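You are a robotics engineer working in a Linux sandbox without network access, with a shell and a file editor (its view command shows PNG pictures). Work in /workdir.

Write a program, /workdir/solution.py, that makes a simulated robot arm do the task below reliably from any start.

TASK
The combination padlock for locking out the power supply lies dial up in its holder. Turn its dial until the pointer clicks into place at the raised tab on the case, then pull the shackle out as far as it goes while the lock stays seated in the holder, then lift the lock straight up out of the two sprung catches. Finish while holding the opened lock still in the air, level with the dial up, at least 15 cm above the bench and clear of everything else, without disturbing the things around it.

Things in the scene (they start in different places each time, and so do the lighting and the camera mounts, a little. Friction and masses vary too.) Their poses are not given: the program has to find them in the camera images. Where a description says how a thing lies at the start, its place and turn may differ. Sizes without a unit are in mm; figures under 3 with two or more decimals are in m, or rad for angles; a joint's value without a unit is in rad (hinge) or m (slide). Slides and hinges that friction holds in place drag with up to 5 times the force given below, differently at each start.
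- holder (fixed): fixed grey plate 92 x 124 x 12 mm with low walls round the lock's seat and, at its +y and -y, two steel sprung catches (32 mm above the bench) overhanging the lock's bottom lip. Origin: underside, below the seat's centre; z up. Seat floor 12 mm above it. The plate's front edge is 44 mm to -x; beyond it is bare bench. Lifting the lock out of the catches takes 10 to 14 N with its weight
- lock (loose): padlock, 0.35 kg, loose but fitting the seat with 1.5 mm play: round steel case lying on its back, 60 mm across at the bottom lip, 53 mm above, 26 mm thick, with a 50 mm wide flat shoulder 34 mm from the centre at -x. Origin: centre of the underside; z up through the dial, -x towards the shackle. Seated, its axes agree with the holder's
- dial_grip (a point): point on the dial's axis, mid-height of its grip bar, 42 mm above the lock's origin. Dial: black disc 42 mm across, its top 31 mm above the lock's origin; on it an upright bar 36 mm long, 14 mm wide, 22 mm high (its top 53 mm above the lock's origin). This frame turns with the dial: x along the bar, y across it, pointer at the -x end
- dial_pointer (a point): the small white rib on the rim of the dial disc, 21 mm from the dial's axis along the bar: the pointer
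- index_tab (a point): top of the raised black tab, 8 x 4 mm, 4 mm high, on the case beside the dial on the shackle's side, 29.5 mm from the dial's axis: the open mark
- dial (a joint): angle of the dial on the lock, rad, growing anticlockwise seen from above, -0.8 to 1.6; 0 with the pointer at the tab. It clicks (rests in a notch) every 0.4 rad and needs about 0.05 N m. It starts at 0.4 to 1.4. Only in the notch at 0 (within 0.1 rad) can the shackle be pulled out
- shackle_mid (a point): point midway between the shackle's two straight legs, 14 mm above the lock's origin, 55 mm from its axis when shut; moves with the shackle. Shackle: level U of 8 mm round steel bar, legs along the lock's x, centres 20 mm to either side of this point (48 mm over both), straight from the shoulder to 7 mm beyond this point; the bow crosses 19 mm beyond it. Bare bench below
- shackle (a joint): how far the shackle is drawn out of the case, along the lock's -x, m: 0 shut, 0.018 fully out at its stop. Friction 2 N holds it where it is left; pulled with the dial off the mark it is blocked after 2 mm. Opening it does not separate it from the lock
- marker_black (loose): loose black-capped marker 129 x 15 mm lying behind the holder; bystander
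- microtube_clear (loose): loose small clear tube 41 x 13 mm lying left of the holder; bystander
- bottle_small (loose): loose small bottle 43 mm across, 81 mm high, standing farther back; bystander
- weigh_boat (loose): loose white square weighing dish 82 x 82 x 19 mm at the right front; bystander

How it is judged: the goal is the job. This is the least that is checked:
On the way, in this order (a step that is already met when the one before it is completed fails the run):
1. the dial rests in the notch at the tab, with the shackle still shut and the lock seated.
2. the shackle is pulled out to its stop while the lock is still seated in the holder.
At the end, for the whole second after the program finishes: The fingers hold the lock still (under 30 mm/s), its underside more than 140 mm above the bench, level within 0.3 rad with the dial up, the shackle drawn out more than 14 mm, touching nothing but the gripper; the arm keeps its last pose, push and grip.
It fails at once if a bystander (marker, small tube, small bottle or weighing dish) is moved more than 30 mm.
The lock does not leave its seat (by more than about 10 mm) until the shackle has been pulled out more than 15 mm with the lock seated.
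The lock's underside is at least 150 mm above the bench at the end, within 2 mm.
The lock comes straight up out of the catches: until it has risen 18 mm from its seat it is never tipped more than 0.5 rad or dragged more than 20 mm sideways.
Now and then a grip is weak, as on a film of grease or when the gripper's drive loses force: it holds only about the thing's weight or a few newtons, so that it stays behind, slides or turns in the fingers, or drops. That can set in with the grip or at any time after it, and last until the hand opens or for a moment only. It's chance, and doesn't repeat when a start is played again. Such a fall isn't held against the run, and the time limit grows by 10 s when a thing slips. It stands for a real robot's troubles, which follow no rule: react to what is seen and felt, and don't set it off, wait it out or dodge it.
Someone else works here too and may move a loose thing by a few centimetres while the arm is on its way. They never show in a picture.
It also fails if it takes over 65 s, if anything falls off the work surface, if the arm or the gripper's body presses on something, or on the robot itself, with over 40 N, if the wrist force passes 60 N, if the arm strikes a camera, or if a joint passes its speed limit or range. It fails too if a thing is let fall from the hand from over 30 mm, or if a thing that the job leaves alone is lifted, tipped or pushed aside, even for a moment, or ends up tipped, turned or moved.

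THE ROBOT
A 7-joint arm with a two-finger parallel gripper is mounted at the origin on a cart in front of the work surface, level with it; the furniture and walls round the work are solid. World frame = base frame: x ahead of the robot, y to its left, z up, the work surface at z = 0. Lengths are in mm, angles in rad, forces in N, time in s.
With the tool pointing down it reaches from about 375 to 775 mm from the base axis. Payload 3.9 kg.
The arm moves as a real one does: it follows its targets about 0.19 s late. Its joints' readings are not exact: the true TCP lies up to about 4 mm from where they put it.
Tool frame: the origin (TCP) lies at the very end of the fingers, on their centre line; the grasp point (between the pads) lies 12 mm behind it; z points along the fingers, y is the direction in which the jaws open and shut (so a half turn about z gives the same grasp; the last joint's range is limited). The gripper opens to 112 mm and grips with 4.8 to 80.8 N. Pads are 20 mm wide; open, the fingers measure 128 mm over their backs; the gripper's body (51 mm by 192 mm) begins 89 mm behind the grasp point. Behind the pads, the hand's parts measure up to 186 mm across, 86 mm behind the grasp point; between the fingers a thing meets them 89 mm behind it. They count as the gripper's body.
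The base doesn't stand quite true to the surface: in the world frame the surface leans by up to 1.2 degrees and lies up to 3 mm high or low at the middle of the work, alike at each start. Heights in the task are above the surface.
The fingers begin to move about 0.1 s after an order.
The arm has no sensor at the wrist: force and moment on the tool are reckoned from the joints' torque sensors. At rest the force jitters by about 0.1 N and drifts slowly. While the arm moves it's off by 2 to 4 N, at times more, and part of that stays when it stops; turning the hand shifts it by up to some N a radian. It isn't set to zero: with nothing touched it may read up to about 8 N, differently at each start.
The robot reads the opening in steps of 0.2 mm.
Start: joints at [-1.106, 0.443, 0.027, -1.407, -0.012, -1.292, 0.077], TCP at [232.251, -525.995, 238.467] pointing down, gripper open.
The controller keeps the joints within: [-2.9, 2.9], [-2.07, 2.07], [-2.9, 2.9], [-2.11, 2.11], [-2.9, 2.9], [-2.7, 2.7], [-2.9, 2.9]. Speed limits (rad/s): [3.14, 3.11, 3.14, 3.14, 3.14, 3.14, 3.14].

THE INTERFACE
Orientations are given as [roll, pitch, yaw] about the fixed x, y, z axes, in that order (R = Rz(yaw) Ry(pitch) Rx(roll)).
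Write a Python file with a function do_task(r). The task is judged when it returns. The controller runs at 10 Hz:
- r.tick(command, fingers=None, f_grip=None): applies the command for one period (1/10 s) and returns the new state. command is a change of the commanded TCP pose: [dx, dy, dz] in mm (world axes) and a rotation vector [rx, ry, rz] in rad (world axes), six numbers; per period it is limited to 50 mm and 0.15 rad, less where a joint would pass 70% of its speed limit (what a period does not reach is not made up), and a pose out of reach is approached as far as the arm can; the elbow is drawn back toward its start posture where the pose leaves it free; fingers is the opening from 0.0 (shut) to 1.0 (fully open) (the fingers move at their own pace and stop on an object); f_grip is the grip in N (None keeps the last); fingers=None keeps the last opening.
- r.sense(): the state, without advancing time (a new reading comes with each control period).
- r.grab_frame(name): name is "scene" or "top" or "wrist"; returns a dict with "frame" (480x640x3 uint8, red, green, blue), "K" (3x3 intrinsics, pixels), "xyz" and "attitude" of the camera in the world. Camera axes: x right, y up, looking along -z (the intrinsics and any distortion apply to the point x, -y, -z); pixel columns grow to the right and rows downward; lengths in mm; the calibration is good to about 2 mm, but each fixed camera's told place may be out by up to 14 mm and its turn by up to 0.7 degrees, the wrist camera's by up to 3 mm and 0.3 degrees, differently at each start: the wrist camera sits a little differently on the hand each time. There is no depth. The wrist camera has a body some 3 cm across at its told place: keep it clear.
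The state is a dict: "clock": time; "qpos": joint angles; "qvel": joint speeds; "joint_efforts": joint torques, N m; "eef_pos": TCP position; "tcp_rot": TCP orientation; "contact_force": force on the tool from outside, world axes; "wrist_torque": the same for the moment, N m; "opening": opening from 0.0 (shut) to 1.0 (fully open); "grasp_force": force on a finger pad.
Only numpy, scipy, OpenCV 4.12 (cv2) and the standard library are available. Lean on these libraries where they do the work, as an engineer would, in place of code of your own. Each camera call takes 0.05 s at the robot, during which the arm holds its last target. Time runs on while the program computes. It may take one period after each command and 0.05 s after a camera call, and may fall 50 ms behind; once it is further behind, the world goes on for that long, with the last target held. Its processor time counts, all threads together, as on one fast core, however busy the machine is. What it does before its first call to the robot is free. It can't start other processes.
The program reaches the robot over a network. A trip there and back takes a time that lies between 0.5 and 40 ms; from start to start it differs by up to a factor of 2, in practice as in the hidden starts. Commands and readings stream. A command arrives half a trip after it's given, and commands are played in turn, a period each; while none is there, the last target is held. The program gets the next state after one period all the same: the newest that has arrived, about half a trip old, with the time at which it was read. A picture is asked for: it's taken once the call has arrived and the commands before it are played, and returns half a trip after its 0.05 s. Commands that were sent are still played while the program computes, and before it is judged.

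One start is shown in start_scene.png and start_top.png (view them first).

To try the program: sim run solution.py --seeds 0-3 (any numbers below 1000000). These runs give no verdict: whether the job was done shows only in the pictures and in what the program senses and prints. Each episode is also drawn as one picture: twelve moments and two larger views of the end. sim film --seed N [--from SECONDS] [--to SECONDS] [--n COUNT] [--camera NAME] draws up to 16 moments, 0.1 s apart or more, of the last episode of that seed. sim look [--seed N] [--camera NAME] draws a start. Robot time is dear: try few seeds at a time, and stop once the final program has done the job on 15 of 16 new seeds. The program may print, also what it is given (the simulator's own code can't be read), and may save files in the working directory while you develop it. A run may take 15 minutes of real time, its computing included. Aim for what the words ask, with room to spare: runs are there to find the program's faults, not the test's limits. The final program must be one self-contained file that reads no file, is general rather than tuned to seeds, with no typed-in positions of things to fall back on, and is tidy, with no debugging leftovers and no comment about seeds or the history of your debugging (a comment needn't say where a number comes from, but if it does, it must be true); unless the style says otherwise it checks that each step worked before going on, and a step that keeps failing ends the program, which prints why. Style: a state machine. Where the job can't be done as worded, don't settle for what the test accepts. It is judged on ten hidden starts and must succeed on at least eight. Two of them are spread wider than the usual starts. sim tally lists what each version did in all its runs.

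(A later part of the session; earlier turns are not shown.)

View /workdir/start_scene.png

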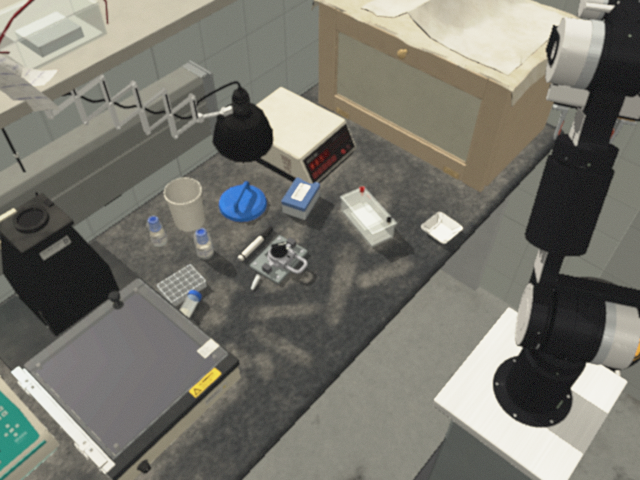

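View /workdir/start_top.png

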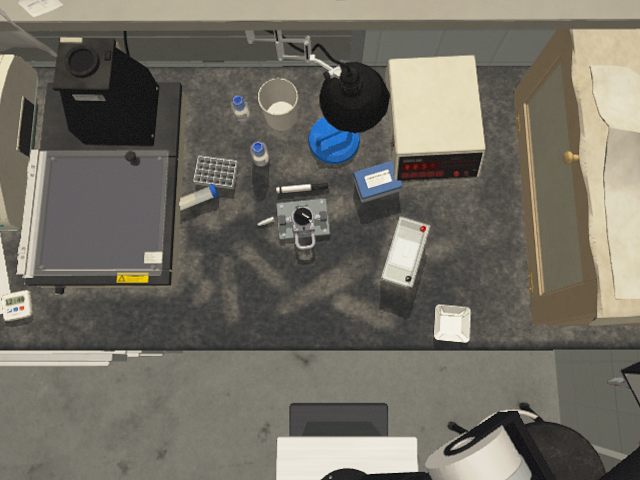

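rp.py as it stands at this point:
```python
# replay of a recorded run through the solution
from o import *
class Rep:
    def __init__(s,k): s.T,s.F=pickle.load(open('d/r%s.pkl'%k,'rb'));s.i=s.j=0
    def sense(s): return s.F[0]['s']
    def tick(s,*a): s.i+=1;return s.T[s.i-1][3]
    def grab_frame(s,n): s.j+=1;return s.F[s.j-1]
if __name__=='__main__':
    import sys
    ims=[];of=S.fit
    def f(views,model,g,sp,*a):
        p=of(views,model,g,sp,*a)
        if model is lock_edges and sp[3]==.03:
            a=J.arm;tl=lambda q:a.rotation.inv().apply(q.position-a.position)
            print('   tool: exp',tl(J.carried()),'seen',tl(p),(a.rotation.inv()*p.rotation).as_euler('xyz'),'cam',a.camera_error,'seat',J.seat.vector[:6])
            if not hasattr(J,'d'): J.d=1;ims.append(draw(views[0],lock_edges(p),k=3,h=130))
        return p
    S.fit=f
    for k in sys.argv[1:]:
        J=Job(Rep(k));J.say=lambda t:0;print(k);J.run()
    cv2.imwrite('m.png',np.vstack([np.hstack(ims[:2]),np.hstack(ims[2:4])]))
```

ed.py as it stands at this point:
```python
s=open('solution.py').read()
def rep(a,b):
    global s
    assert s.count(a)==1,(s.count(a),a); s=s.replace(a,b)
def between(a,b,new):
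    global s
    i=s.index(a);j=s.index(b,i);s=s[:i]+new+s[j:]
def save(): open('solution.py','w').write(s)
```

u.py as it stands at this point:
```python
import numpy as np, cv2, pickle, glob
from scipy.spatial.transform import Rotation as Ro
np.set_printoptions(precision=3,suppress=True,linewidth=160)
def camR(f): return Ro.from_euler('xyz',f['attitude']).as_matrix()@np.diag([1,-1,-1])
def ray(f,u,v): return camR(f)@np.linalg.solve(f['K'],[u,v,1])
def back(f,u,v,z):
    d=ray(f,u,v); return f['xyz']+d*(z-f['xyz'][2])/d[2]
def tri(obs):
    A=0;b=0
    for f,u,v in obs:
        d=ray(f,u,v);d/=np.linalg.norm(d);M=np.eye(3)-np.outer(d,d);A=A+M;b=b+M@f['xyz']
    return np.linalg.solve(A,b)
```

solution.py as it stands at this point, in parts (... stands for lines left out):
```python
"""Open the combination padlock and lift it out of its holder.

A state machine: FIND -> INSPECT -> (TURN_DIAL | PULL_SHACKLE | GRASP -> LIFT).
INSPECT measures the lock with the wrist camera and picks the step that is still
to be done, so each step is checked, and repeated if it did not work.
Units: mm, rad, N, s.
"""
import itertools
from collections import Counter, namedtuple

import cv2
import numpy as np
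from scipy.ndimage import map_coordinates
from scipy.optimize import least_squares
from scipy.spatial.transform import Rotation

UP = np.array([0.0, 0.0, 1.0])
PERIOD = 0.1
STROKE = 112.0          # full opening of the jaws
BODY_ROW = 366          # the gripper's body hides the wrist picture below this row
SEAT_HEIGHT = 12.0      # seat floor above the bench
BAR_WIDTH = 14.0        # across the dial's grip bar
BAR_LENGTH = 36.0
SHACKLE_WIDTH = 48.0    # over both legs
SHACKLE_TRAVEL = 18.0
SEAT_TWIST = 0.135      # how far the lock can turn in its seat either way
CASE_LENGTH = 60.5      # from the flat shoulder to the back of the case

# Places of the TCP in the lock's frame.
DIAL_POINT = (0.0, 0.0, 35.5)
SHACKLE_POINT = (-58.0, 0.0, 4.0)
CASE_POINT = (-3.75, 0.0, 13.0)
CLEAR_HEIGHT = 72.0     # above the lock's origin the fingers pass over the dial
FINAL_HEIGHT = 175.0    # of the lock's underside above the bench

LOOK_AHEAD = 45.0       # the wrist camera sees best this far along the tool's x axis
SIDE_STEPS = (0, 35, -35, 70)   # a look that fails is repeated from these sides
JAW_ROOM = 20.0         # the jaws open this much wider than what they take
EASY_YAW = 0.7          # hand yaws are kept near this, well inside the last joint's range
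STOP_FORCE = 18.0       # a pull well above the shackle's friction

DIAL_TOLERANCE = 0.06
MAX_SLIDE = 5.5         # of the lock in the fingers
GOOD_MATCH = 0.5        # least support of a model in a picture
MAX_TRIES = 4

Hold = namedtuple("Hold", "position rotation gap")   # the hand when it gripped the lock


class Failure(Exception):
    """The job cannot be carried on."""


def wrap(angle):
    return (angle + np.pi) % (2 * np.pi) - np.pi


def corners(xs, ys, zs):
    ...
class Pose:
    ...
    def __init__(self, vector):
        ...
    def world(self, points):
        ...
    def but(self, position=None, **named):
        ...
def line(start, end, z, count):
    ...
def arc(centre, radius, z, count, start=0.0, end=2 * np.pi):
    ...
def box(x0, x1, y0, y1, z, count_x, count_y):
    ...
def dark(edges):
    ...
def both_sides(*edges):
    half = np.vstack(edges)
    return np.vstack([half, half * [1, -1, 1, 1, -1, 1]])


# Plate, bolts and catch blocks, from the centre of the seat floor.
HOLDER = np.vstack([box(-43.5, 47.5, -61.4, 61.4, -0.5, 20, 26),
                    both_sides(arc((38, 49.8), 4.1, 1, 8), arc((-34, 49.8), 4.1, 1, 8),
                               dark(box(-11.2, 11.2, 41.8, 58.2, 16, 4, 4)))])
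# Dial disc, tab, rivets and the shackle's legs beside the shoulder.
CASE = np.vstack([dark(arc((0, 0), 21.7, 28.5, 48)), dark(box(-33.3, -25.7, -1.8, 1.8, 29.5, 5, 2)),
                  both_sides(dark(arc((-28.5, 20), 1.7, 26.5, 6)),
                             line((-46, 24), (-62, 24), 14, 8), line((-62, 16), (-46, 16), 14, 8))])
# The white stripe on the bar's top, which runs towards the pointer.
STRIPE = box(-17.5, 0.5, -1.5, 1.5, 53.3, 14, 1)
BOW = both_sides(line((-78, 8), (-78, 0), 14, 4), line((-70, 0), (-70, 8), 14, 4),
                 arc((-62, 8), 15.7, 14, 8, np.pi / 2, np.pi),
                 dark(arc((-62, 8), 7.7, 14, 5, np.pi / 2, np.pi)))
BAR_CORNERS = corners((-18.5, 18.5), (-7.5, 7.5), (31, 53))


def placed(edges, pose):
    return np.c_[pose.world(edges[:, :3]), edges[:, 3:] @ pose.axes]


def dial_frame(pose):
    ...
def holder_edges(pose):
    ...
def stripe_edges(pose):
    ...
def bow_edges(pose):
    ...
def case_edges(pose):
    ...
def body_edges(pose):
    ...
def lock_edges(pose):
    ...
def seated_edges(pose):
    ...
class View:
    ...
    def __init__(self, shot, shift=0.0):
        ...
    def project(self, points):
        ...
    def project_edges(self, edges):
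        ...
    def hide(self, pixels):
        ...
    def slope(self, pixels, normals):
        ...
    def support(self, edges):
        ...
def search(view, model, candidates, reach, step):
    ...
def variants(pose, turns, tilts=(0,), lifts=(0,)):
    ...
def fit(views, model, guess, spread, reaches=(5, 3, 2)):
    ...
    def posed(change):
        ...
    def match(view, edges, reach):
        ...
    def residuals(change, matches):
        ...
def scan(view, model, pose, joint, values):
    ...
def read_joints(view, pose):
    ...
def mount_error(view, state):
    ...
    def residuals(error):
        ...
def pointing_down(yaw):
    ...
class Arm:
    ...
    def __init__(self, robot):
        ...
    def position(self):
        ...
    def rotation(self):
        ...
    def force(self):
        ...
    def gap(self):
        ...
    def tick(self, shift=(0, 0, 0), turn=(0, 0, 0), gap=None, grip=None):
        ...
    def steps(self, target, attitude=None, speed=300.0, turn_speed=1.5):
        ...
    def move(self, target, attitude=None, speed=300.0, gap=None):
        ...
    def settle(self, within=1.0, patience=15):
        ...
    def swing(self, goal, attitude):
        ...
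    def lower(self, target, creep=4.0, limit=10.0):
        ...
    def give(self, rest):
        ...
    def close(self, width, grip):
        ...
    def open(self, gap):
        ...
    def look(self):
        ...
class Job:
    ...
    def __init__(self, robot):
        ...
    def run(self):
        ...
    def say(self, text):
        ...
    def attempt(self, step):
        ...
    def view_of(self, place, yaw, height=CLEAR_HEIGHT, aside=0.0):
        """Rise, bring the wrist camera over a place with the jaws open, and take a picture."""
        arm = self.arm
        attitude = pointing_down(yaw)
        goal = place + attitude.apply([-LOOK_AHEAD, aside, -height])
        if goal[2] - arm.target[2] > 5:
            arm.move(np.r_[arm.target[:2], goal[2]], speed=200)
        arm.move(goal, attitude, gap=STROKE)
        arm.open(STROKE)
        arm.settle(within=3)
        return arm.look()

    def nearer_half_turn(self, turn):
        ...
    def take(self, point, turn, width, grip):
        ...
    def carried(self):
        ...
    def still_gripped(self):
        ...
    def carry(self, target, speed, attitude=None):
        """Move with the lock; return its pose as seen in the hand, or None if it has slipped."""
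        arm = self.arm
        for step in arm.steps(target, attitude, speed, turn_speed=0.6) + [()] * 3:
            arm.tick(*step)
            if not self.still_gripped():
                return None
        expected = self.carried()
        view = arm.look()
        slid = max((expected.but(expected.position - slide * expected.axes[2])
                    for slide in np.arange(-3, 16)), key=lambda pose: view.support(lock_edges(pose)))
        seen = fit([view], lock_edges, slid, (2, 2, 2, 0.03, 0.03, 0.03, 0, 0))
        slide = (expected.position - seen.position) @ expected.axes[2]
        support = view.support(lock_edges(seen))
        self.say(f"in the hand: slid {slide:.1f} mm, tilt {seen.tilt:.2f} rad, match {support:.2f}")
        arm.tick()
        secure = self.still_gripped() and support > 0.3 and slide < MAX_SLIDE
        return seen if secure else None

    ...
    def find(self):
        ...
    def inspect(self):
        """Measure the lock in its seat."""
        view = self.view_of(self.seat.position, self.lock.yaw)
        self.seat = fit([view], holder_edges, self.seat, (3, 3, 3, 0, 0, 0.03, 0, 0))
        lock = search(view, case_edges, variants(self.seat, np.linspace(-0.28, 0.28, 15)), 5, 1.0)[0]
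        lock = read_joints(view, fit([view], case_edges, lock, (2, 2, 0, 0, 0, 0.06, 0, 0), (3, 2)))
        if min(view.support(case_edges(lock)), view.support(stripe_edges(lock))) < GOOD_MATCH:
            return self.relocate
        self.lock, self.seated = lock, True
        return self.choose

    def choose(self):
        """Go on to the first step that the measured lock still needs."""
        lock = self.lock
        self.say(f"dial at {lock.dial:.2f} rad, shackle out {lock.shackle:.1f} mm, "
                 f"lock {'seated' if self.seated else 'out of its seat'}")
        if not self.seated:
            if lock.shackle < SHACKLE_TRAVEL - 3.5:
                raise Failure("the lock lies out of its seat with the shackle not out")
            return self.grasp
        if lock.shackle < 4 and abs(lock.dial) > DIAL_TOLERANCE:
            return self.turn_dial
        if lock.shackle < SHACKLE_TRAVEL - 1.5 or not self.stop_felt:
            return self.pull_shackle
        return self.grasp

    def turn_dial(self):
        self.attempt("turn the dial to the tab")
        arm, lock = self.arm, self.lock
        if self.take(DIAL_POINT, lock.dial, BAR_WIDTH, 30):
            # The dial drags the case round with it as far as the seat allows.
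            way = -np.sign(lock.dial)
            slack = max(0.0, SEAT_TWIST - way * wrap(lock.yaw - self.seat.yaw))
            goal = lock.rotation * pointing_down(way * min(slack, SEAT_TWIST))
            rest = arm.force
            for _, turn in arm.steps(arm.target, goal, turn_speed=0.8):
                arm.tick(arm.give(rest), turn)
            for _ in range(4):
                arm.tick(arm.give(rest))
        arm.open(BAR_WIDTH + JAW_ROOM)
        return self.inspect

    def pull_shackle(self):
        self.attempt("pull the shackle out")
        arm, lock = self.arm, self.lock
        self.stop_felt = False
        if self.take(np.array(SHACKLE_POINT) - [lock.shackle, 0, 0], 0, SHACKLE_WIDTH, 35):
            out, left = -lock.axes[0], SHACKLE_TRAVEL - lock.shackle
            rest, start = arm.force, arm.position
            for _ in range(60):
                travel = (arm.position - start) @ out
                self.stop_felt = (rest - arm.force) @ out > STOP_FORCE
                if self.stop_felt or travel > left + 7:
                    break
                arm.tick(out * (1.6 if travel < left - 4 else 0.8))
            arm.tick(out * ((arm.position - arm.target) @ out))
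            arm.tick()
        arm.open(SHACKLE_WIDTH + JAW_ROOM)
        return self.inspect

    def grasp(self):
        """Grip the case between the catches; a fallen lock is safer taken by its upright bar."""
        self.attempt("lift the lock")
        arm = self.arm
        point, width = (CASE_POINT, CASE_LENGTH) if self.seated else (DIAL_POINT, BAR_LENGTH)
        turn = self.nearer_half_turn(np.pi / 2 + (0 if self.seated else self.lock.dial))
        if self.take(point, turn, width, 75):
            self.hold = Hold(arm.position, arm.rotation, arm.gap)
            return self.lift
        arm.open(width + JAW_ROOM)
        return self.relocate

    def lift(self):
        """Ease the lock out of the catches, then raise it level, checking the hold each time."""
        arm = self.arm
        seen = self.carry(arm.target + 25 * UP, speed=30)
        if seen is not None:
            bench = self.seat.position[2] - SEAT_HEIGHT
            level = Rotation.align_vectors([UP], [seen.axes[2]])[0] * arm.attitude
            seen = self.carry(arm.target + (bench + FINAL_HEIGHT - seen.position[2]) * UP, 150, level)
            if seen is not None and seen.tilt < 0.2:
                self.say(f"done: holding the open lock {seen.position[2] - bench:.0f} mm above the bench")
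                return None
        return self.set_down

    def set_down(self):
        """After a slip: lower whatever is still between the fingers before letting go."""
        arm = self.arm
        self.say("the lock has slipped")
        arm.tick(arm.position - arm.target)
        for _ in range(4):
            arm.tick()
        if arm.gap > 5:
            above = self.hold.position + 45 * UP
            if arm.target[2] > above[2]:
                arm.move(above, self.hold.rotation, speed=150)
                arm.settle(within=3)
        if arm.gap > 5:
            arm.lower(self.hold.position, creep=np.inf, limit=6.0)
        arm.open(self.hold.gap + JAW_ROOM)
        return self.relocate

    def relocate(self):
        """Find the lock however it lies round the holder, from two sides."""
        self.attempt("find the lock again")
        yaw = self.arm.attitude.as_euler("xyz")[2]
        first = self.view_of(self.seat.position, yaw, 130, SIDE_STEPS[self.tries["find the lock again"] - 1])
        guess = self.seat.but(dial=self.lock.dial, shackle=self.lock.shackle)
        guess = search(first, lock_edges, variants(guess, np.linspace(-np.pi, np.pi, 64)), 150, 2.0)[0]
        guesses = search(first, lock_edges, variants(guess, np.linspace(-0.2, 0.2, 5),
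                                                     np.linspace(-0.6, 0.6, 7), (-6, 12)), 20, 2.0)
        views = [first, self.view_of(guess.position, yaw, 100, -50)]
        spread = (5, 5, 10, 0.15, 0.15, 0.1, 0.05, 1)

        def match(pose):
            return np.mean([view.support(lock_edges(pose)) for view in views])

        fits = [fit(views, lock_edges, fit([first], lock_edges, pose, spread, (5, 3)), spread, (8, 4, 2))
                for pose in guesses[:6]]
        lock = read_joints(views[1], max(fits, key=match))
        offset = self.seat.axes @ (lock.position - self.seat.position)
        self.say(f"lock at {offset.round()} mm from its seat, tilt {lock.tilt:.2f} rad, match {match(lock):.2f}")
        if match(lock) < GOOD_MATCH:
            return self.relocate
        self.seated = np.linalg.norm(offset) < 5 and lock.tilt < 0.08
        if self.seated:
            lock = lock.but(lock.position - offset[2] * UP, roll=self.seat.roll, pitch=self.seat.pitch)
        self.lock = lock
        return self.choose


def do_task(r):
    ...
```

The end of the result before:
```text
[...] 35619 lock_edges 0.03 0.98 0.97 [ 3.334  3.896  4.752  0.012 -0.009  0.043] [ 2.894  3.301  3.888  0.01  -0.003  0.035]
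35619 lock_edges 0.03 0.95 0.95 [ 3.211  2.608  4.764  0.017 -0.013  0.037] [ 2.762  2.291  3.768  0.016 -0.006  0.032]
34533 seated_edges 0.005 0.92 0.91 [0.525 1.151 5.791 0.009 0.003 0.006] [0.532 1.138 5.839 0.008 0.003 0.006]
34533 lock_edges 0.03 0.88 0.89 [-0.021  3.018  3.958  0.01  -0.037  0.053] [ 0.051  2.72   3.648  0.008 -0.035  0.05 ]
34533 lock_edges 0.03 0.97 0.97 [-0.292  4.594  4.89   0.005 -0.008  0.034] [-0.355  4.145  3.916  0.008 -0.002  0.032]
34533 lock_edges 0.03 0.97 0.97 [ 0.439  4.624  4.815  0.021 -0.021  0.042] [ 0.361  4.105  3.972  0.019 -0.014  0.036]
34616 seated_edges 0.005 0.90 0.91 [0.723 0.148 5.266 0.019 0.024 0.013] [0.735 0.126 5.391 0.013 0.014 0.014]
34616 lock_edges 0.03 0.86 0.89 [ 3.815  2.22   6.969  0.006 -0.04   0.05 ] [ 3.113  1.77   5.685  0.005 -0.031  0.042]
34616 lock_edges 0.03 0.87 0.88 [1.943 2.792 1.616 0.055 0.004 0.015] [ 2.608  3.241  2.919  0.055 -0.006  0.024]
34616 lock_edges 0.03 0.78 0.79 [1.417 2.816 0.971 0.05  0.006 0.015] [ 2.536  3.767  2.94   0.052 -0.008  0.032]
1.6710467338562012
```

```bash
cd /workdir; cat > t4.py <<'E'
import old
from rp import *
C={};of=old.fit
def f(views,model,g,sp,*a):
    p=of(views,model,g,sp,*a)
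    if sp[3]==.03 and k not in C: C[k]=(views[0],J.carried().vector,J.arm.position,J.arm.rotation,J.seat.vector,J.lock.vector)
    return p
old.fit=f;ims=[]
for k in (37506,34435,37329,35619,34533,34616):
    J=old.Job(Rep(k));J.say=lambda t:0;J.run()
    v,g,p,R,seat,lock=C[k];g=Pose(g)
    q=fit([v],lock_edges,g,(2,2,2,.03,.03,.03,0,0));h=fit([v],holder_edges,Pose(seat),(3,3,0,0,0,.05,0,0))
    print(k,R.inv().apply(v.centre-p),(R.inv()*Ro.from_matrix(v.R)).as_euler('xyz'),'%.2f %.2f'%(v.support(lock_edges(g)),v.support(lock_edges(q))),q.vector-g.vector,'holder',(h.vector-seat)[[0,1,5]],lock[5]-seat[5])
    if k in(37506,34616): ims.append(np.hstack([draw(v,lock_edges(x),k=4,h=128)[200:850] for x in (g,q)]))
cv2.imwrite('m.png',np.vstack(ims))
E
python3 t4.py
```

View /workdir/m.png

```text
37506 [  77.674   21.905 -192.551] [-0.249  0.001  1.571] 0.89 0.89 [-0.185 -0.134 -0.76   0.009  0.009 -0.001  0.     0.   ] holder [ 0.332 -0.213  0.001] -0.1184783738630133
34435 [  78.249   18.895 -192.011] [-0.249  0.001  1.571] 0.91 0.88 [ 0.555  0.153  0.001 -0.001  0.001  0.007  0.     0.   ] holder [ 0.826 -0.236  0.001] -0.12010906679181166
37329 [  74.982   20.259 -189.132] [-0.249  0.001  1.571] 0.92 0.92 [ 2.012  1.865  4.277  0.006 -0.026  0.04   0.     0.   ] holder [ 0.359 -0.446 -0.001] -0.12744056400032727
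35619 [  76.034   18.325 -190.055] [-0.249  0.001  1.571] 0.87 0.87 [ 2.236  2.806  3.919  0.013 -0.023  0.038  0.     0.   ] holder [0.44  0.579 0.001] -0.11503850401224641
34533 [  77.191   19.303 -190.485] [-0.249  0.001  1.571] 0.73 0.89 [ 0.036  2.709  4.585  0.008 -0.035  0.05   0.     0.   ] holder [-0.077  0.08  -0.   ] -0.14428125351138277
34616 [  75.624   22.767 -189.116] [-0.249  0.001  1.571] 0.92 0.90 [ 3.042  1.734  4.618  0.004 -0.03   0.041  0.     0.   ] holder [ 0.683 -1.081  0.   ] -0.12009306329202013
```

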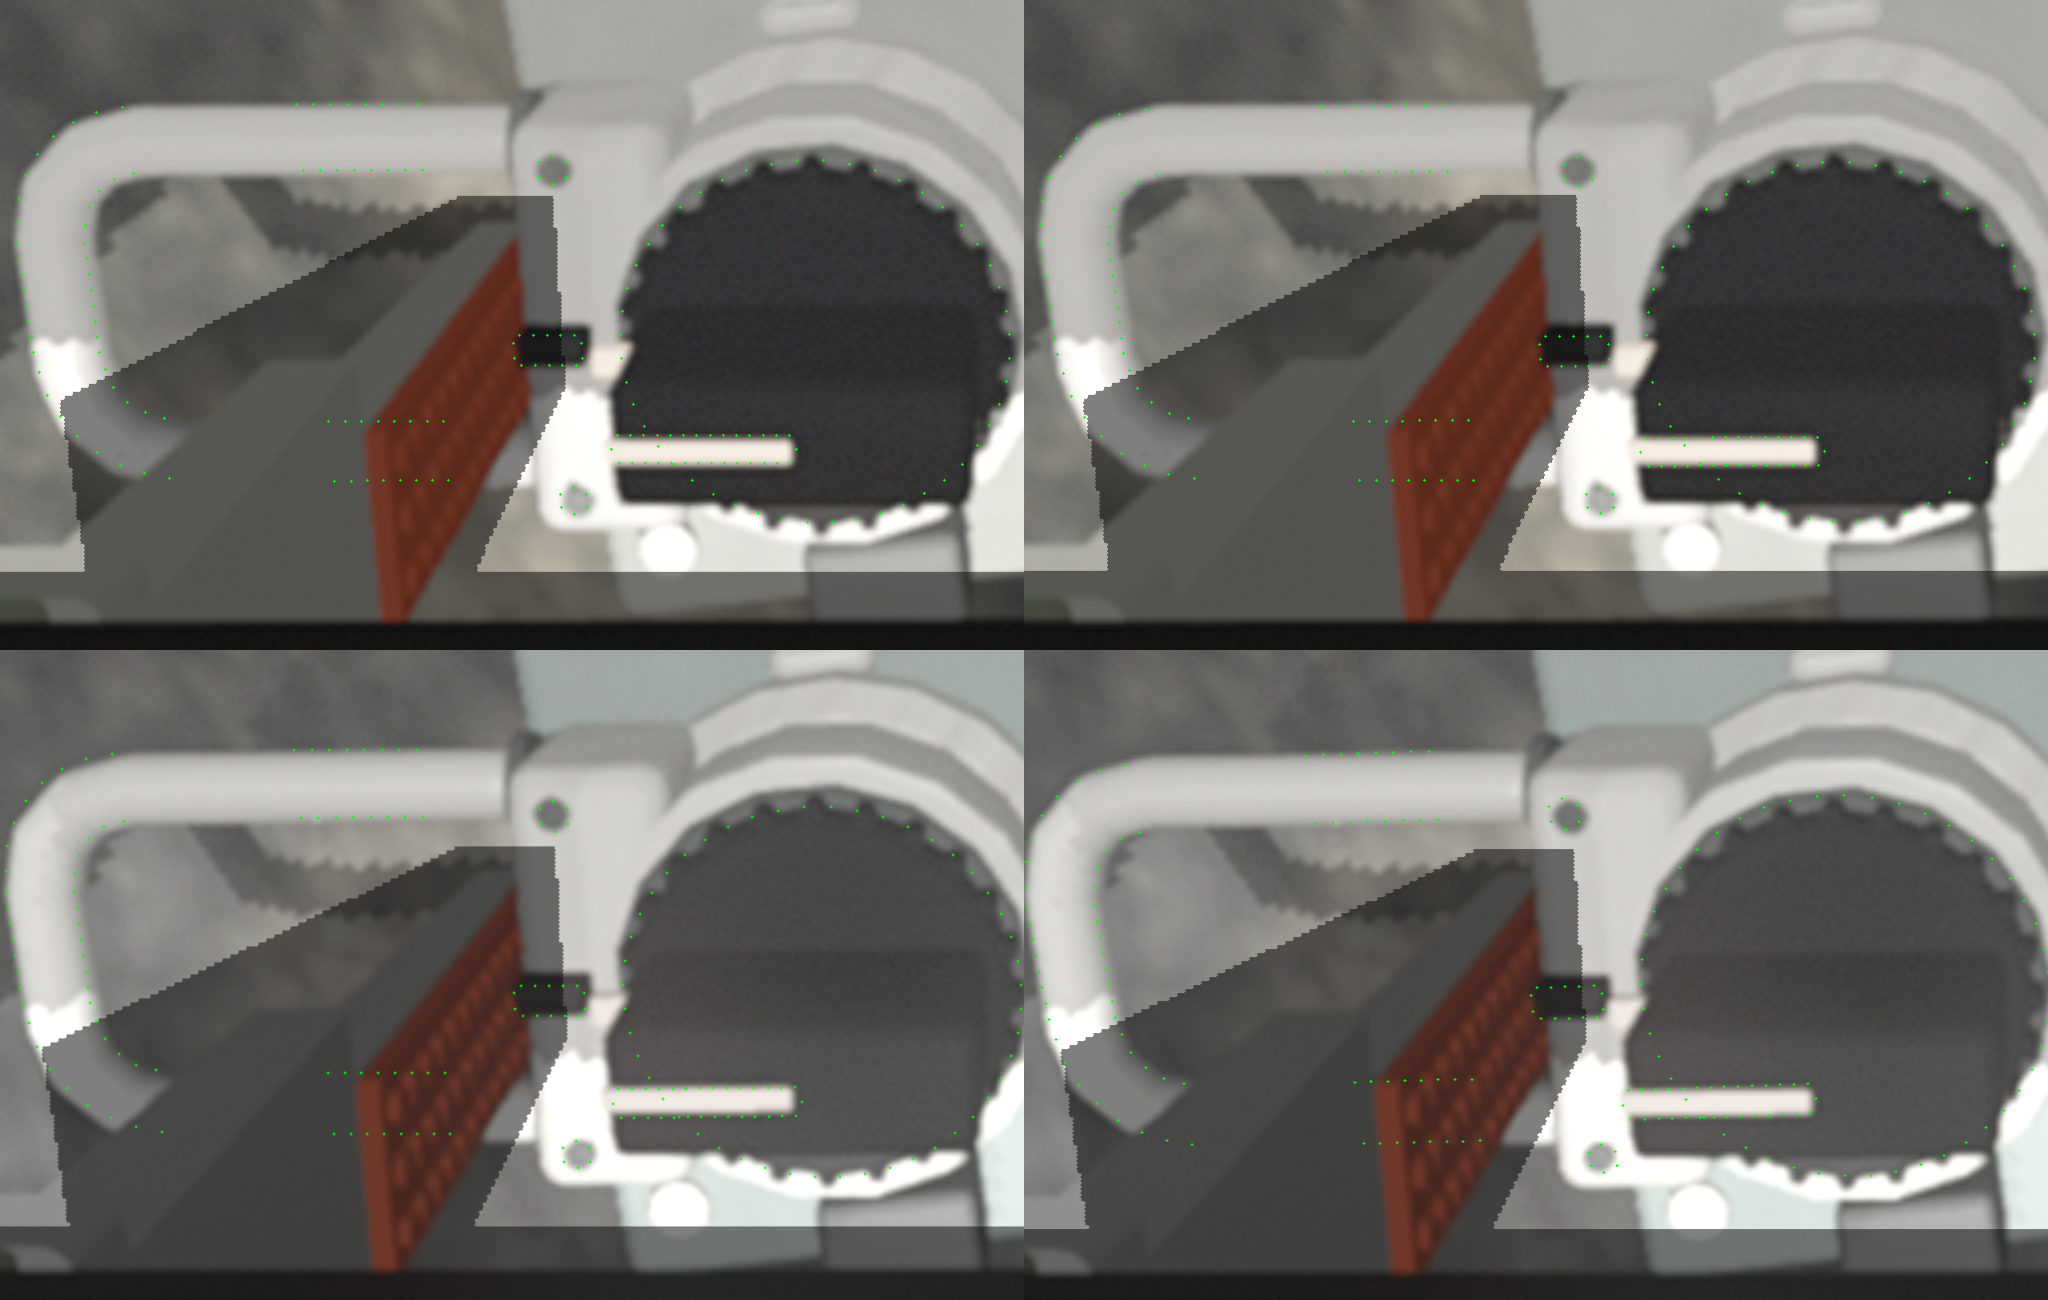

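```bash
cd /workdir; cat > e4.py <<'E'
from ed import *
rep("21.7, 28.5, 48","21.9, 28.2, 28")
rep("1.7, 26.5, 6","1.7, 26.5, 10")
rep("slid, (2, 2, 2, 0.03, 0.03, 0.03, 0, 0))","slid, (0.2, 0.2, 3, 0.02, 0.02, 0.003, 0, 0))")
rep('''        if seen is not None:
            bench = self.seat.position[2] - SEAT_HEIGHT
            level = Rotation.align_vectors([UP], [seen.axes[2]])[0] * arm.attitude
            seen = self.carry(arm.target + (bench + FINAL_HEIGHT - seen.position[2]) * UP, 150, level)
            if seen is not None and seen.tilt < 0.2:
                self.say(f"done: holding the open lock {seen.position[2] - bench:.0f} mm above the bench")
                return None
        return self.set_down
''','''        if seen is None:
            return self.set_down
        bench = self.seat.position[2] - SEAT_HEIGHT
        level = Rotation.from_rotvec(np.cross(seen.axes[2], UP) / np.sinc(seen.tilt / np.pi))
        raised = self.carry(arm.target + (bench + FINAL_HEIGHT - seen.position[2]) * UP, 150,
                            level * arm.attitude)
        if raised is None:
            return self.set_down
        held = self.seen_in_hand()
        if held is None or held.tilt > 0.2 or held.position[2] < raised.position[2] - 1.5:
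            return self.set_down
        self.say(f"done: holding the open lock {held.position[2] - bench:.0f} mm above the bench")
        return None
''')
rep('''        arm = self.arm
        for step in arm.steps(target, attitude, speed, turn_speed=0.6) + [()] * 3:
            arm.tick(*step)
            if not self.still_gripped():
                return None
''','''        for step in self.arm.steps(target, attitude, speed, turn_speed=0.6):
            self.arm.tick(*step)
            if not self.still_gripped():
                return None
        return self.seen_in_hand()

    def seen_in_hand(self):
        """The lock's pose once the arm is at rest, or None if it is not securely held."""
        arm = self.arm
        for _ in range(3):
            arm.tick()
''')
rep('''            above = self.hold.position + 45 * UP
''','''            # Narrower jaws have caught the lock by its dial, so it hangs lower.
            above = self.hold.position + (35 if self.still_gripped() else 55) * UP
''')
rep("creep=np.inf, limit=6.0","creep=np.inf, limit=12.0")
rep("if lock.shackle < SHACKLE_TRAVEL - 3.5:","if lock.shackle < SHACKLE_TRAVEL - 4:")
rep("BAR_CORNERS = corners((-18.5, 18.5), (-7.5, 7.5), (31, 53))\n","")
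save()
E
python3 e4.py; sed -i 's/(2,2,2,.03,.03,.03,0,0)/(.2,.2,3,.02,.02,.003,0,0)/' t4.py; python3 t4.py | cut -c60-; cat solution.py wrap.txt > dev.py; sim run dev.py --seeds 20-29 | grep -v drawn | sed 's/peaks (.*): //'
```

```text
.92 0.91 [ 0.173  0.02  -0.33   0.01   0.01   0.002  0.     0.   ] holder [ 0.332 -0.213  0.001] -0.1184783738630133
.94 0.92 [ 0.197  0.096 -0.723 -0.     0.006  0.004  0.     0.   ] holder [ 0.826 -0.236  0.001] -0.12010906679181166
.92 0.93 [ 0.172 -0.272  0.173 -0.001  0.001  0.009  0.     0.   ] holder [ 0.359 -0.446 -0.001] -0.12744056400032727
.90 0.91 [ 0.044  0.268 -0.996  0.005  0.009  0.003  0.     0.   ] holder [0.44  0.579 0.001] -0.11503850401224641
.75 0.89 [ 0.269 -0.359 -0.019  0.006 -0.005  0.014  0.     0.   ] holder [-0.077  0.08  -0.   ] -0.14428125351138277
.95 0.93 [ 0.073  0.005 -0.425 -0.002  0.002  0.007  0.     0.   ] holder [ 0.683 -1.081  0.   ] -0.12009306329202013
seed 20: ran (32.89 s, 0.27 s of it while the program computed)
  {'wrist_N': 18.93, 'joint_speed': 0.4}
  printed:
      5.0 s  dial at 1.20 rad, shackle out 0.0 mm, lock seated
     14.1 s  dial at -0.01 rad, shackle out 0.0 mm, lock seated
     22.1 s  dial at -0.01 rad, shackle out 18.0 mm, lock seated
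     29.0 s  in the hand: slid 0.1 mm, tilt 0.03 rad, match 0.89
     30.9 s  in the hand: slid 0.1 mm, tilt 0.00 rad, match 0.89
     31.4 s  in the hand: slid 0.1 mm, tilt 0.00 rad, match 0.90
     31.6 s  done: holding the open lock 175 mm above the bench
    log 37620
seed 21: ran (32.56 s, 0.31 s of it while the program computed)
  {'wrist_N': 19.64, 'joint_speed': 0.41}
  printed:
      6.0 s  dial at 0.41 rad, shackle out 0.5 mm, lock seated
     13.4 s  dial at 0.01 rad, shackle out 0.5 mm, lock seated
     21.6 s  dial at 0.00 rad, shackle out 18.5 mm, lock seated
     28.6 s  in the hand: slid 1.5 mm, tilt 0.03 rad, match 0.82
     30.6 s  in the hand: slid 1.3 mm, tilt 0.00 rad, match 0.92
     31.1 s  in the hand: slid 1.4 mm, tilt 0.00 rad, match 0.92
     31.2 s  done: holding the open lock 175 mm above the bench
    log 38694
seed 22: ran (33.57 s, 0.37 s of it while the program computed)
  {'wrist_N': 18.69, 'joint_speed': 0.39}
  printed:
      5.2 s  dial at 1.20 rad, shackle out 0.0 mm, lock seated
     14.5 s  dial at -0.00 rad, shackle out 0.0 mm, lock seated
     22.7 s  dial at -0.00 rad, shackle out 18.0 mm, lock seated
     29.6 s  in the hand: slid 0.1 mm, tilt 0.03 rad, match 0.90
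     31.6 s  in the hand: slid 0.1 mm, tilt 0.00 rad, match 0.90
     32.1 s  in the hand: slid 0.2 mm, tilt 0.00 rad, match 0.90
     32.2 s  done: holding the open lock 175 mm above the bench
    log 38241
seed 23: ran (32.67 s, 0.27 s of it while the program computed)
  {'wrist_N': 18.96, 'joint_speed': 0.4}
  printed:
      5.6 s  dial at 0.81 rad, shackle out 0.5 mm, lock seated
     13.9 s  dial at 0.01 rad, shackle out 0.0 mm, lock seated
     21.8 s  dial at 0.01 rad, shackle out 18.0 mm, lock seated
     28.7 s  in the hand: slid 2.0 mm, tilt 0.02 rad, match 0.92
     30.7 s  in the hand: slid 1.9 mm, tilt 0.00 rad, match 0.92
     31.2 s  in the hand: slid 2.1 mm, tilt 0.00 rad, match 0.92
     31.4 s  done: holding the open lock 175 mm above the bench
    log 37292
seed 24: ran (31.86 s, 0.21 s of it while the program computed)
  {'wrist_N': 17.06, 'joint_speed': 0.39}
  printed:
      5.4 s  dial at 0.50 rad, shackle out 0.2 mm, lock seated
     12.7 s  dial at 0.01 rad, shackle out 0.5 mm, lock seated
     21.0 s  dial at 0.01 rad, shackle out 18.2 mm, lock seated
     27.9 s  in the hand: slid -0.7 mm, tilt 0.02 rad, match 0.92
     29.9 s  in the hand: slid -0.9 mm, tilt 0.00 rad, match 0.84
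     30.3 s  in the hand: slid -0.7 mm, tilt 0.00 rad, match 0.83
     30.5 s  done: holding the open lock 175 mm above the bench
    log 34957
seed 25: ran (33.84 s, 0.24 s of it while the program computed)
  {'wrist_N': 18.82, 'joint_speed': 0.39}
  printed:
      5.2 s  dial at 1.20 rad, shackle out 0.0 mm, lock seated
     14.9 s  dial at 0.00 rad, shackle out 0.2 mm, lock seated
     23.0 s  dial at 0.00 rad, shackle out 18.0 mm, lock seated
     29.9 s  in the hand: slid 1.1 mm, tilt 0.03 rad, match 0.90
     31.9 s  in the hand: slid 1.1 mm, tilt 0.00 rad, match 0.88
     32.3 s  in the hand: slid 1.2 mm, tilt 0.00 rad, match 0.90
     32.5 s  done: holding the open lock 175 mm above the bench
    log 36038
seed 26: ran (31.8 s, 0.21 s of it while the program computed)
  {'wrist_N': 18.88, 'joint_speed': 0.4}
  printed:
      5.2 s  dial at 0.65 rad, shackle out 0.5 mm, lock seated
     12.9 s  dial at 0.01 rad, shackle out 0.5 mm, lock seated
     20.9 s  dial at 0.01 rad, shackle out 18.2 mm, lock seated
     27.8 s  in the hand: slid 0.2 mm, tilt 0.02 rad, match 0.88
     29.8 s  in the hand: slid 0.0 mm, tilt 0.00 rad, match 0.84
     30.3 s  in the hand: slid 0.2 mm, tilt 0.00 rad, match 0.84
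     30.5 s  done: holding the open lock 175 mm above the bench
    log 36148
seed 27: ran (32.38 s, 0.19 s of it while the program computed)
  {'wrist_N': 19.7, 'joint_speed': 0.42}
  printed:
      5.7 s  dial at 0.67 rad, shackle out 0.2 mm, lock seated
     13.5 s  dial at 0.01 rad, shackle out 0.2 mm, lock seated
     21.4 s  dial at 0.01 rad, shackle out 18.2 mm, lock seated
     28.4 s  in the hand: slid 0.9 mm, tilt 0.02 rad, match 0.94
     30.4 s  in the hand: slid 0.7 mm, tilt 0.01 rad, match 0.69
     30.9 s  in the hand: slid 0.9 mm, tilt 0.00 rad, match 0.69
     31.1 s  done: holding the open lock 175 mm above the bench
    log 38188
seed 28: ran (34.63 s, 0.19 s of it while the program computed)
  {'wrist_N': 21.06, 'joint_speed': 0.41}
  printed:
      6.2 s  dial at 1.20 rad, shackle out 0.2 mm, lock seated
     15.9 s  dial at 0.00 rad, shackle out 0.2 mm, lock seated
     23.9 s  dial at 0.01 rad, shackle out 18.2 mm, lock seated
     30.7 s  in the hand: slid 0.5 mm, tilt 0.02 rad, match 0.94
     32.7 s  in the hand: slid 0.7 mm, tilt 0.00 rad, match 0.93
     33.1 s  in the hand: slid 0.7 mm, tilt 0.00 rad, match 0.93
     33.3 s  done: holding the open lock 175 mm above the bench
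    log 34890
seed 29: ran (33.61 s, 0.18 s of it while the program computed)
  {'wrist_N': 19.67, 'joint_speed': 0.42}
  printed:
      5.7 s  dial at 0.81 rad, shackle out 0.2 mm, lock seated
     14.2 s  dial at 0.01 rad, shackle out 0.2 mm, lock seated
     22.5 s  dial at 0.01 rad, shackle out 18.2 mm, lock seated
     29.6 s  in the hand: slid 0.8 mm, tilt 0.02 rad, match 0.93
     31.6 s  in the hand: slid 0.6 mm, tilt 0.00 rad, match 0.73
     32.1 s  in the hand: slid 0.4 mm, tilt 0.00 rad, match 0.72
     32.3 s  done: holding the open lock 176 mm above the bench
    log 35472
10 run
```

```bash
cd /workdir; cat > e5.py <<'E'
from ed import *
rep('''            # The dial drags the case round with it as far as the seat allows.
            way = -np.sign(lock.dial)
            slack = max(0.0, SEAT_TWIST - way * wrap(lock.yaw - self.seat.yaw))
            goal = lock.rotation * pointing_down(way * min(slack, SEAT_TWIST))
''','''            # The dial drags the case round as far as the seat allows, so the hand turns
            # that much further. A small correction allows only for the drag already seen.
            way, twist = -np.sign(lock.dial), wrap(lock.yaw - self.seat.yaw)
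            drag = SEAT_TWIST if abs(lock.dial) > 0.25 else min(SEAT_TWIST, abs(twist))
            goal = lock.rotation * pointing_down(way * max(0.0, drag - way * twist))
''')
rep("np.array(SHACKLE_POINT) - [lock.shackle, 0, 0]","SHACKLE_POINT")
rep("travel > left + 7","travel > SHACKLE_TRAVEL + 7")
rep("if lock.shackle < 4 and abs(lock.dial) > DIAL_TOLERANCE:","shut = lock.shackle < 4 or not self.tries[PULL]\n        if shut and abs(lock.dial) > DIAL_TOLERANCE:")
rep("""        view = self.view_of(self.seat.position, self.lock.yaw)
""","""        repeats = max(self.tries[TURN], self.tries[PULL], 1) - 1
        view = self.view_of(self.seat.position, self.lock.yaw, aside=SIDE_STEPS[repeats])
""")
rep('self.attempt("turn the dial to the tab")','self.attempt(TURN)')
rep('self.attempt("pull the shackle out")','self.attempt(PULL)')
rep('self.attempt("lift the lock")','self.attempt(LIFT)')
rep('self.attempt("find the lock again")','self.attempt(REFIND)')
rep('self.tries["find the lock again"]','self.tries[REFIND]')
rep("""        self.seated = np.linalg""","""        self.tries[REFIND] = 0
        if lock.tilt > 0.9:
            raise Failure("the lock has fallen on its side")
        self.seated = np.linalg""")
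rep("MAX_TRIES = 4\n",'''MAX_TRIES = 4

TURN = "turn the dial to the tab"
PULL = "pull the shackle out"
LIFT = "lift the lock"
REFIND = "find the lock again"
''')
rep("(0, 35, -35, 70) ","(0, 30, -30, 45) ")
between("A state machine:","Units:",'''A state machine:

    find -> inspect -> choose -> turn_dial    -> inspect
                              -> pull_shackle -> inspect
                              -> grasp -> lift -> done
    after a slip: lift -> set_down -> relocate -> choose

The lock is measured with the wrist camera after each step, so a step that did not
work is repeated. Poses come from fitting edge models of the lock and its holder.
''')
save()
E
python3 e5.py; python3 -c "
from u import *
o=[pickle.load(open(p,'rb')) for p in sorted(glob.glob('d/p0*'))];o.sort(key=lambda a:a['top']['xyz'][2])
for z in (190,210,250): print(back(o[0]['top'],341,116,z),back(o[0]['top'],305,80,z))
print(back(o[0]['top'],159,272,60),back(o[0]['top'],150,262,120))
for p in glob.glob('d/r*pkl'):
  T,F=pickle.load(open(p,'rb'));g=f=None;n=0;bad=[]
  for c,a,b,s in T:
    if (a is not None and a!=f) or (b is not None and b!=g): n=0
    f=f if a is None else a;g=g if b is None else b;n+=1
    if f==0 and g and g>20 and n>3 and s['opening']>.05 and s['grasp_force']<.7*g: bad.append(round(s['clock'],1))
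  if bad:print(p,bad)
"
cat > fault.txt <<'E'
def _hook(s,c,f,g):
    if not hasattr(s,'mode'):
        import os
        for m in range(99):
            try: os.close(os.open('d/claim%d'%m,os.O_CREAT|os.O_EXCL));break
            except FileExistsError: pass
        s.mode=MODES[m%len(MODES)];s.n=0;s.done=False;print('FAULT',s.mode)
    if s.done: return c,f,g
    trig={'dial':30,'shackle':35,'stay':75,'stayopen':75}.get(s.mode)
    if trig:
        if g==trig or s.n:
            s.n+=1
            if f: s.done=True;return c,f,g
            if s.mode=='dial' and s.n==10: f=.3
            if s.mode=='shackle' and s.n==10: f=48.5/112
            if s.mode=='stayopen' and s.n==4: f=61.5/112
            if s.mode=='stayopen' and s.n==15: s.done=True;return c,0.,75
            g=4.8
    else:
        if s.n or (s.st['grasp_force']>60 and s.st['eef_pos'][2]>(100 if s.mode=='slide' else 170)):
            s.n+=1
            if s.mode=='slide':
                if s.n==1: f,g=60.7/112,4.8
                if s.n==3: f,g=0.,75;s.done=True
            else:
                if s.n<=3: c=c+np.array([-5,7,0,0,0,.1])
                if s.n==4: f=64/112
                if s.n==6: f=0.
                if 7<=s.n<=9: c=c-np.array([-5,7,0,0,0,.1])
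    return c,f,g
E
(cat solution.py wrap.txt fault.txt; echo "MODES=['dial','shackle','stay','stayopen','slide','offdrop']") > dev.py; sim run dev.py --seeds 30-35 | sed 's/peaks (.*): //'
```

```text
[795.811  -1.776 190.   ] [879.711  73.741 190.   ]
[787.702  -1.275 210.   ] [870.147  72.933 210.   ]
[771.485  -0.272 250.   ] [851.02   71.317 250.   ]
[486.165 415.47   60.   ] [500.943 417.59  120.   ]
d/r34616.pkl [32.8, 32.9, 33.0]
d/r37506.pkl [33.0, 33.1, 33.2]
d/r37329.pkl [30.8, 30.9, 31.0]
d/r34435.pkl [29.7, 29.8, 29.9]
d/r34533.pkl [31.8, 31.9, 32.0]
d/r37097.pkl [28.8, 28.9, 29.0, 29.1]
d/r37292.pkl [27.1, 27.2, 27.3, 27.4]
d/r35619.pkl [30.4, 30.4, 30.6]
seed 30: ran (38.13 s, 0.25 s of it while the program computed)
  {'wrist_N': 19.81, 'joint_speed': 0.39}
  printed:
    FAULT dial
      5.6 s  dial at 0.40 rad, shackle out 0.2 mm, lock seated
     12.6 s  dial at 0.40 rad, shackle out 0.2 mm, lock seated
     19.1 s  dial at 0.00 rad, shackle out 0.5 mm, lock seated
     27.2 s  dial at 0.00 rad, shackle out 18.2 mm, lock seated
     34.1 s  in the hand: slid 2.2 mm, tilt 0.03 rad, match 0.91
     36.1 s  in the hand: slid 2.2 mm, tilt 0.00 rad, match 0.91
     36.6 s  in the hand: slid 2.2 mm, tilt 0.00 rad, match 0.90
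     36.8 s  done: holding the open lock 175 mm above the bench
    log 36131
seed 31: ran (41.16 s, 0.25 s of it while the program computed)
  {'wrist_N': 19.98, 'joint_speed': 0.38}
  printed:
    FAULT shackle
      6.6 s  dial at 0.65 rad, shackle out 0.0 mm, lock seated
     14.5 s  dial at 0.00 rad, shackle out 0.0 mm, lock seated
     22.6 s  dial at 0.01 rad, shackle out 5.0 mm, lock seated
     30.4 s  dial at 0.00 rad, shackle out 18.0 mm, lock seated
     37.2 s  in the hand: slid 0.5 mm, tilt 0.03 rad, match 0.72
     39.2 s  in the hand: slid 0.4 mm, tilt 0.00 rad, match 0.75
     39.7 s  in the hand: slid 0.3 mm, tilt 0.00 rad, match 0.75
     39.8 s  done: holding the open lock 175 mm above the bench
    log 37257
seed 32: ran (51.74 s, 1.46 s of it while the program computed)
  {'wrist_N': 21.66, 'joint_speed': 0.4}
  printed:
    FAULT stay
      5.8 s  dial at 1.20 rad, shackle out 0.2 mm, lock seated
     15.3 s  dial at 0.00 rad, shackle out 0.8 mm, lock seated
     23.4 s  dial at 0.00 rad, shackle out 18.2 mm, lock seated
     30.3 s  in the hand: slid 5.5 mm, tilt 0.02 rad, match 0.76
     32.4 s  in the hand: slid 6.7 mm, tilt 0.03 rad, match 0.76
     32.6 s  the lock has slipped
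     42.3 s  lock at [3. 5. 9.] mm from its seat, tilt 0.30 rad, match 0.98
     42.3 s  dial at -0.01 rad, shackle out 17.0 mm, lock out of its seat
     47.8 s  in the hand: slid 1.3 mm, tilt 0.29 rad, match 0.96
     49.8 s  in the hand: slid 0.7 mm, tilt 0.01 rad, match 0.92
     50.2 s  in the hand: slid 1.0 mm, tilt 0.01 rad, match 0.92
     50.4 s  done: holding the open lock 174 mm above the bench
    log 37127
seed 33: ran (43.46 s, 1.44 s of it while the program computed)
  {'wrist_N': 23.05, 'joint_speed': 0.4}
  printed:
    FAULT stayopen
      5.7 s  dial at 0.80 rad, shackle out 0.2 mm, lock seated
     13.7 s  dial at 0.00 rad, shackle out 0.2 mm, lock seated
     21.6 s  dial at 0.01 rad, shackle out 18.0 mm, lock seated
     28.1 s  the lock has slipped
     33.8 s  lock at [ 0. -0. -0.] mm from its seat, tilt 0.02 rad, match 1.00
     33.8 s  dial at -0.01 rad, shackle out 17.8 mm, lock seated
     39.5 s  in the hand: slid 0.3 mm, tilt 0.04 rad, match 0.93
     41.5 s  in the hand: slid 0.2 mm, tilt 0.00 rad, match 0.92
     41.9 s  in the hand: slid 0.4 mm, tilt 0.00 rad, match 0.93
     42.1 s  done: holding the open lock 175 mm above the bench
    log 37235
seed 34: ran (33.97 s, 0.18 s of it while the program computed)
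  {'wrist_N': 19.22, 'joint_speed': 0.4}
  printed:
    FAULT slide
      5.1 s  dial at 1.20 rad, shackle out 0.2 mm, lock seated
     14.7 s  dial at 0.01 rad, shackle out 0.0 mm, lock seated
     23.1 s  dial at 0.01 rad, shackle out 18.5 mm, lock seated
     30.0 s  in the hand: slid 0.2 mm, tilt 0.02 rad, match 0.91
     32.0 s  in the hand: slid 4.7 mm, tilt 0.06 rad, match 0.61
     32.5 s  in the hand: slid -0.3 mm, tilt 0.04 rad, match 0.50
     32.6 s  done: holding the open lock 176 mm above the bench
    log 35673
seed 35: ran (53.94 s, 5.28 s of it while the program computed)
  {'wrist_N': 19.99, 'joint_speed': 0.4}
  printed:
    FAULT offdrop
      5.5 s  dial at 1.20 rad, shackle out -0.2 mm, lock seated
     14.5 s  dial at 0.00 rad, shackle out 0.8 mm, lock seated
     22.7 s  dial at 0.00 rad, shackle out 18.0 mm, lock seated
     29.7 s  in the hand: slid -0.3 mm, tilt 0.03 rad, match 0.88
     31.7 s  in the hand: slid 1.0 mm, tilt 0.02 rad, match 0.81
     31.8 s  the lock has slipped
     38.9 s  lock at [-50.  -1.   0.] mm from its seat, tilt 0.14 rad, match 0.38
     43.5 s  lock at [-50.   0.  -1.] mm from its seat, tilt 0.18 rad, match 0.31
     47.5 s  lock at [-47.  -5.   5.] mm from its seat, tilt 0.10 rad, match 0.31
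     52.4 s  lock at [-45.  -1.  -9.] mm from its seat, tilt 0.17 rad, match 0.41
    Stopped: could not find the lock again in 4 tries.
    log 36703
seed 30 drawn, picture: /workdir/pics/film_36_30.png
seed 31 drawn, picture: /workdir/pics/film_36_31.png
seed 32 drawn, picture: /workdir/pics/film_36_32.png
seed 33 drawn, picture: /workdir/pics/film_36_33.png
seed 34 drawn, picture: /workdir/pics/film_36_34.png
seed 35 drawn, picture: /workdir/pics/film_36_35.png
6 run
```

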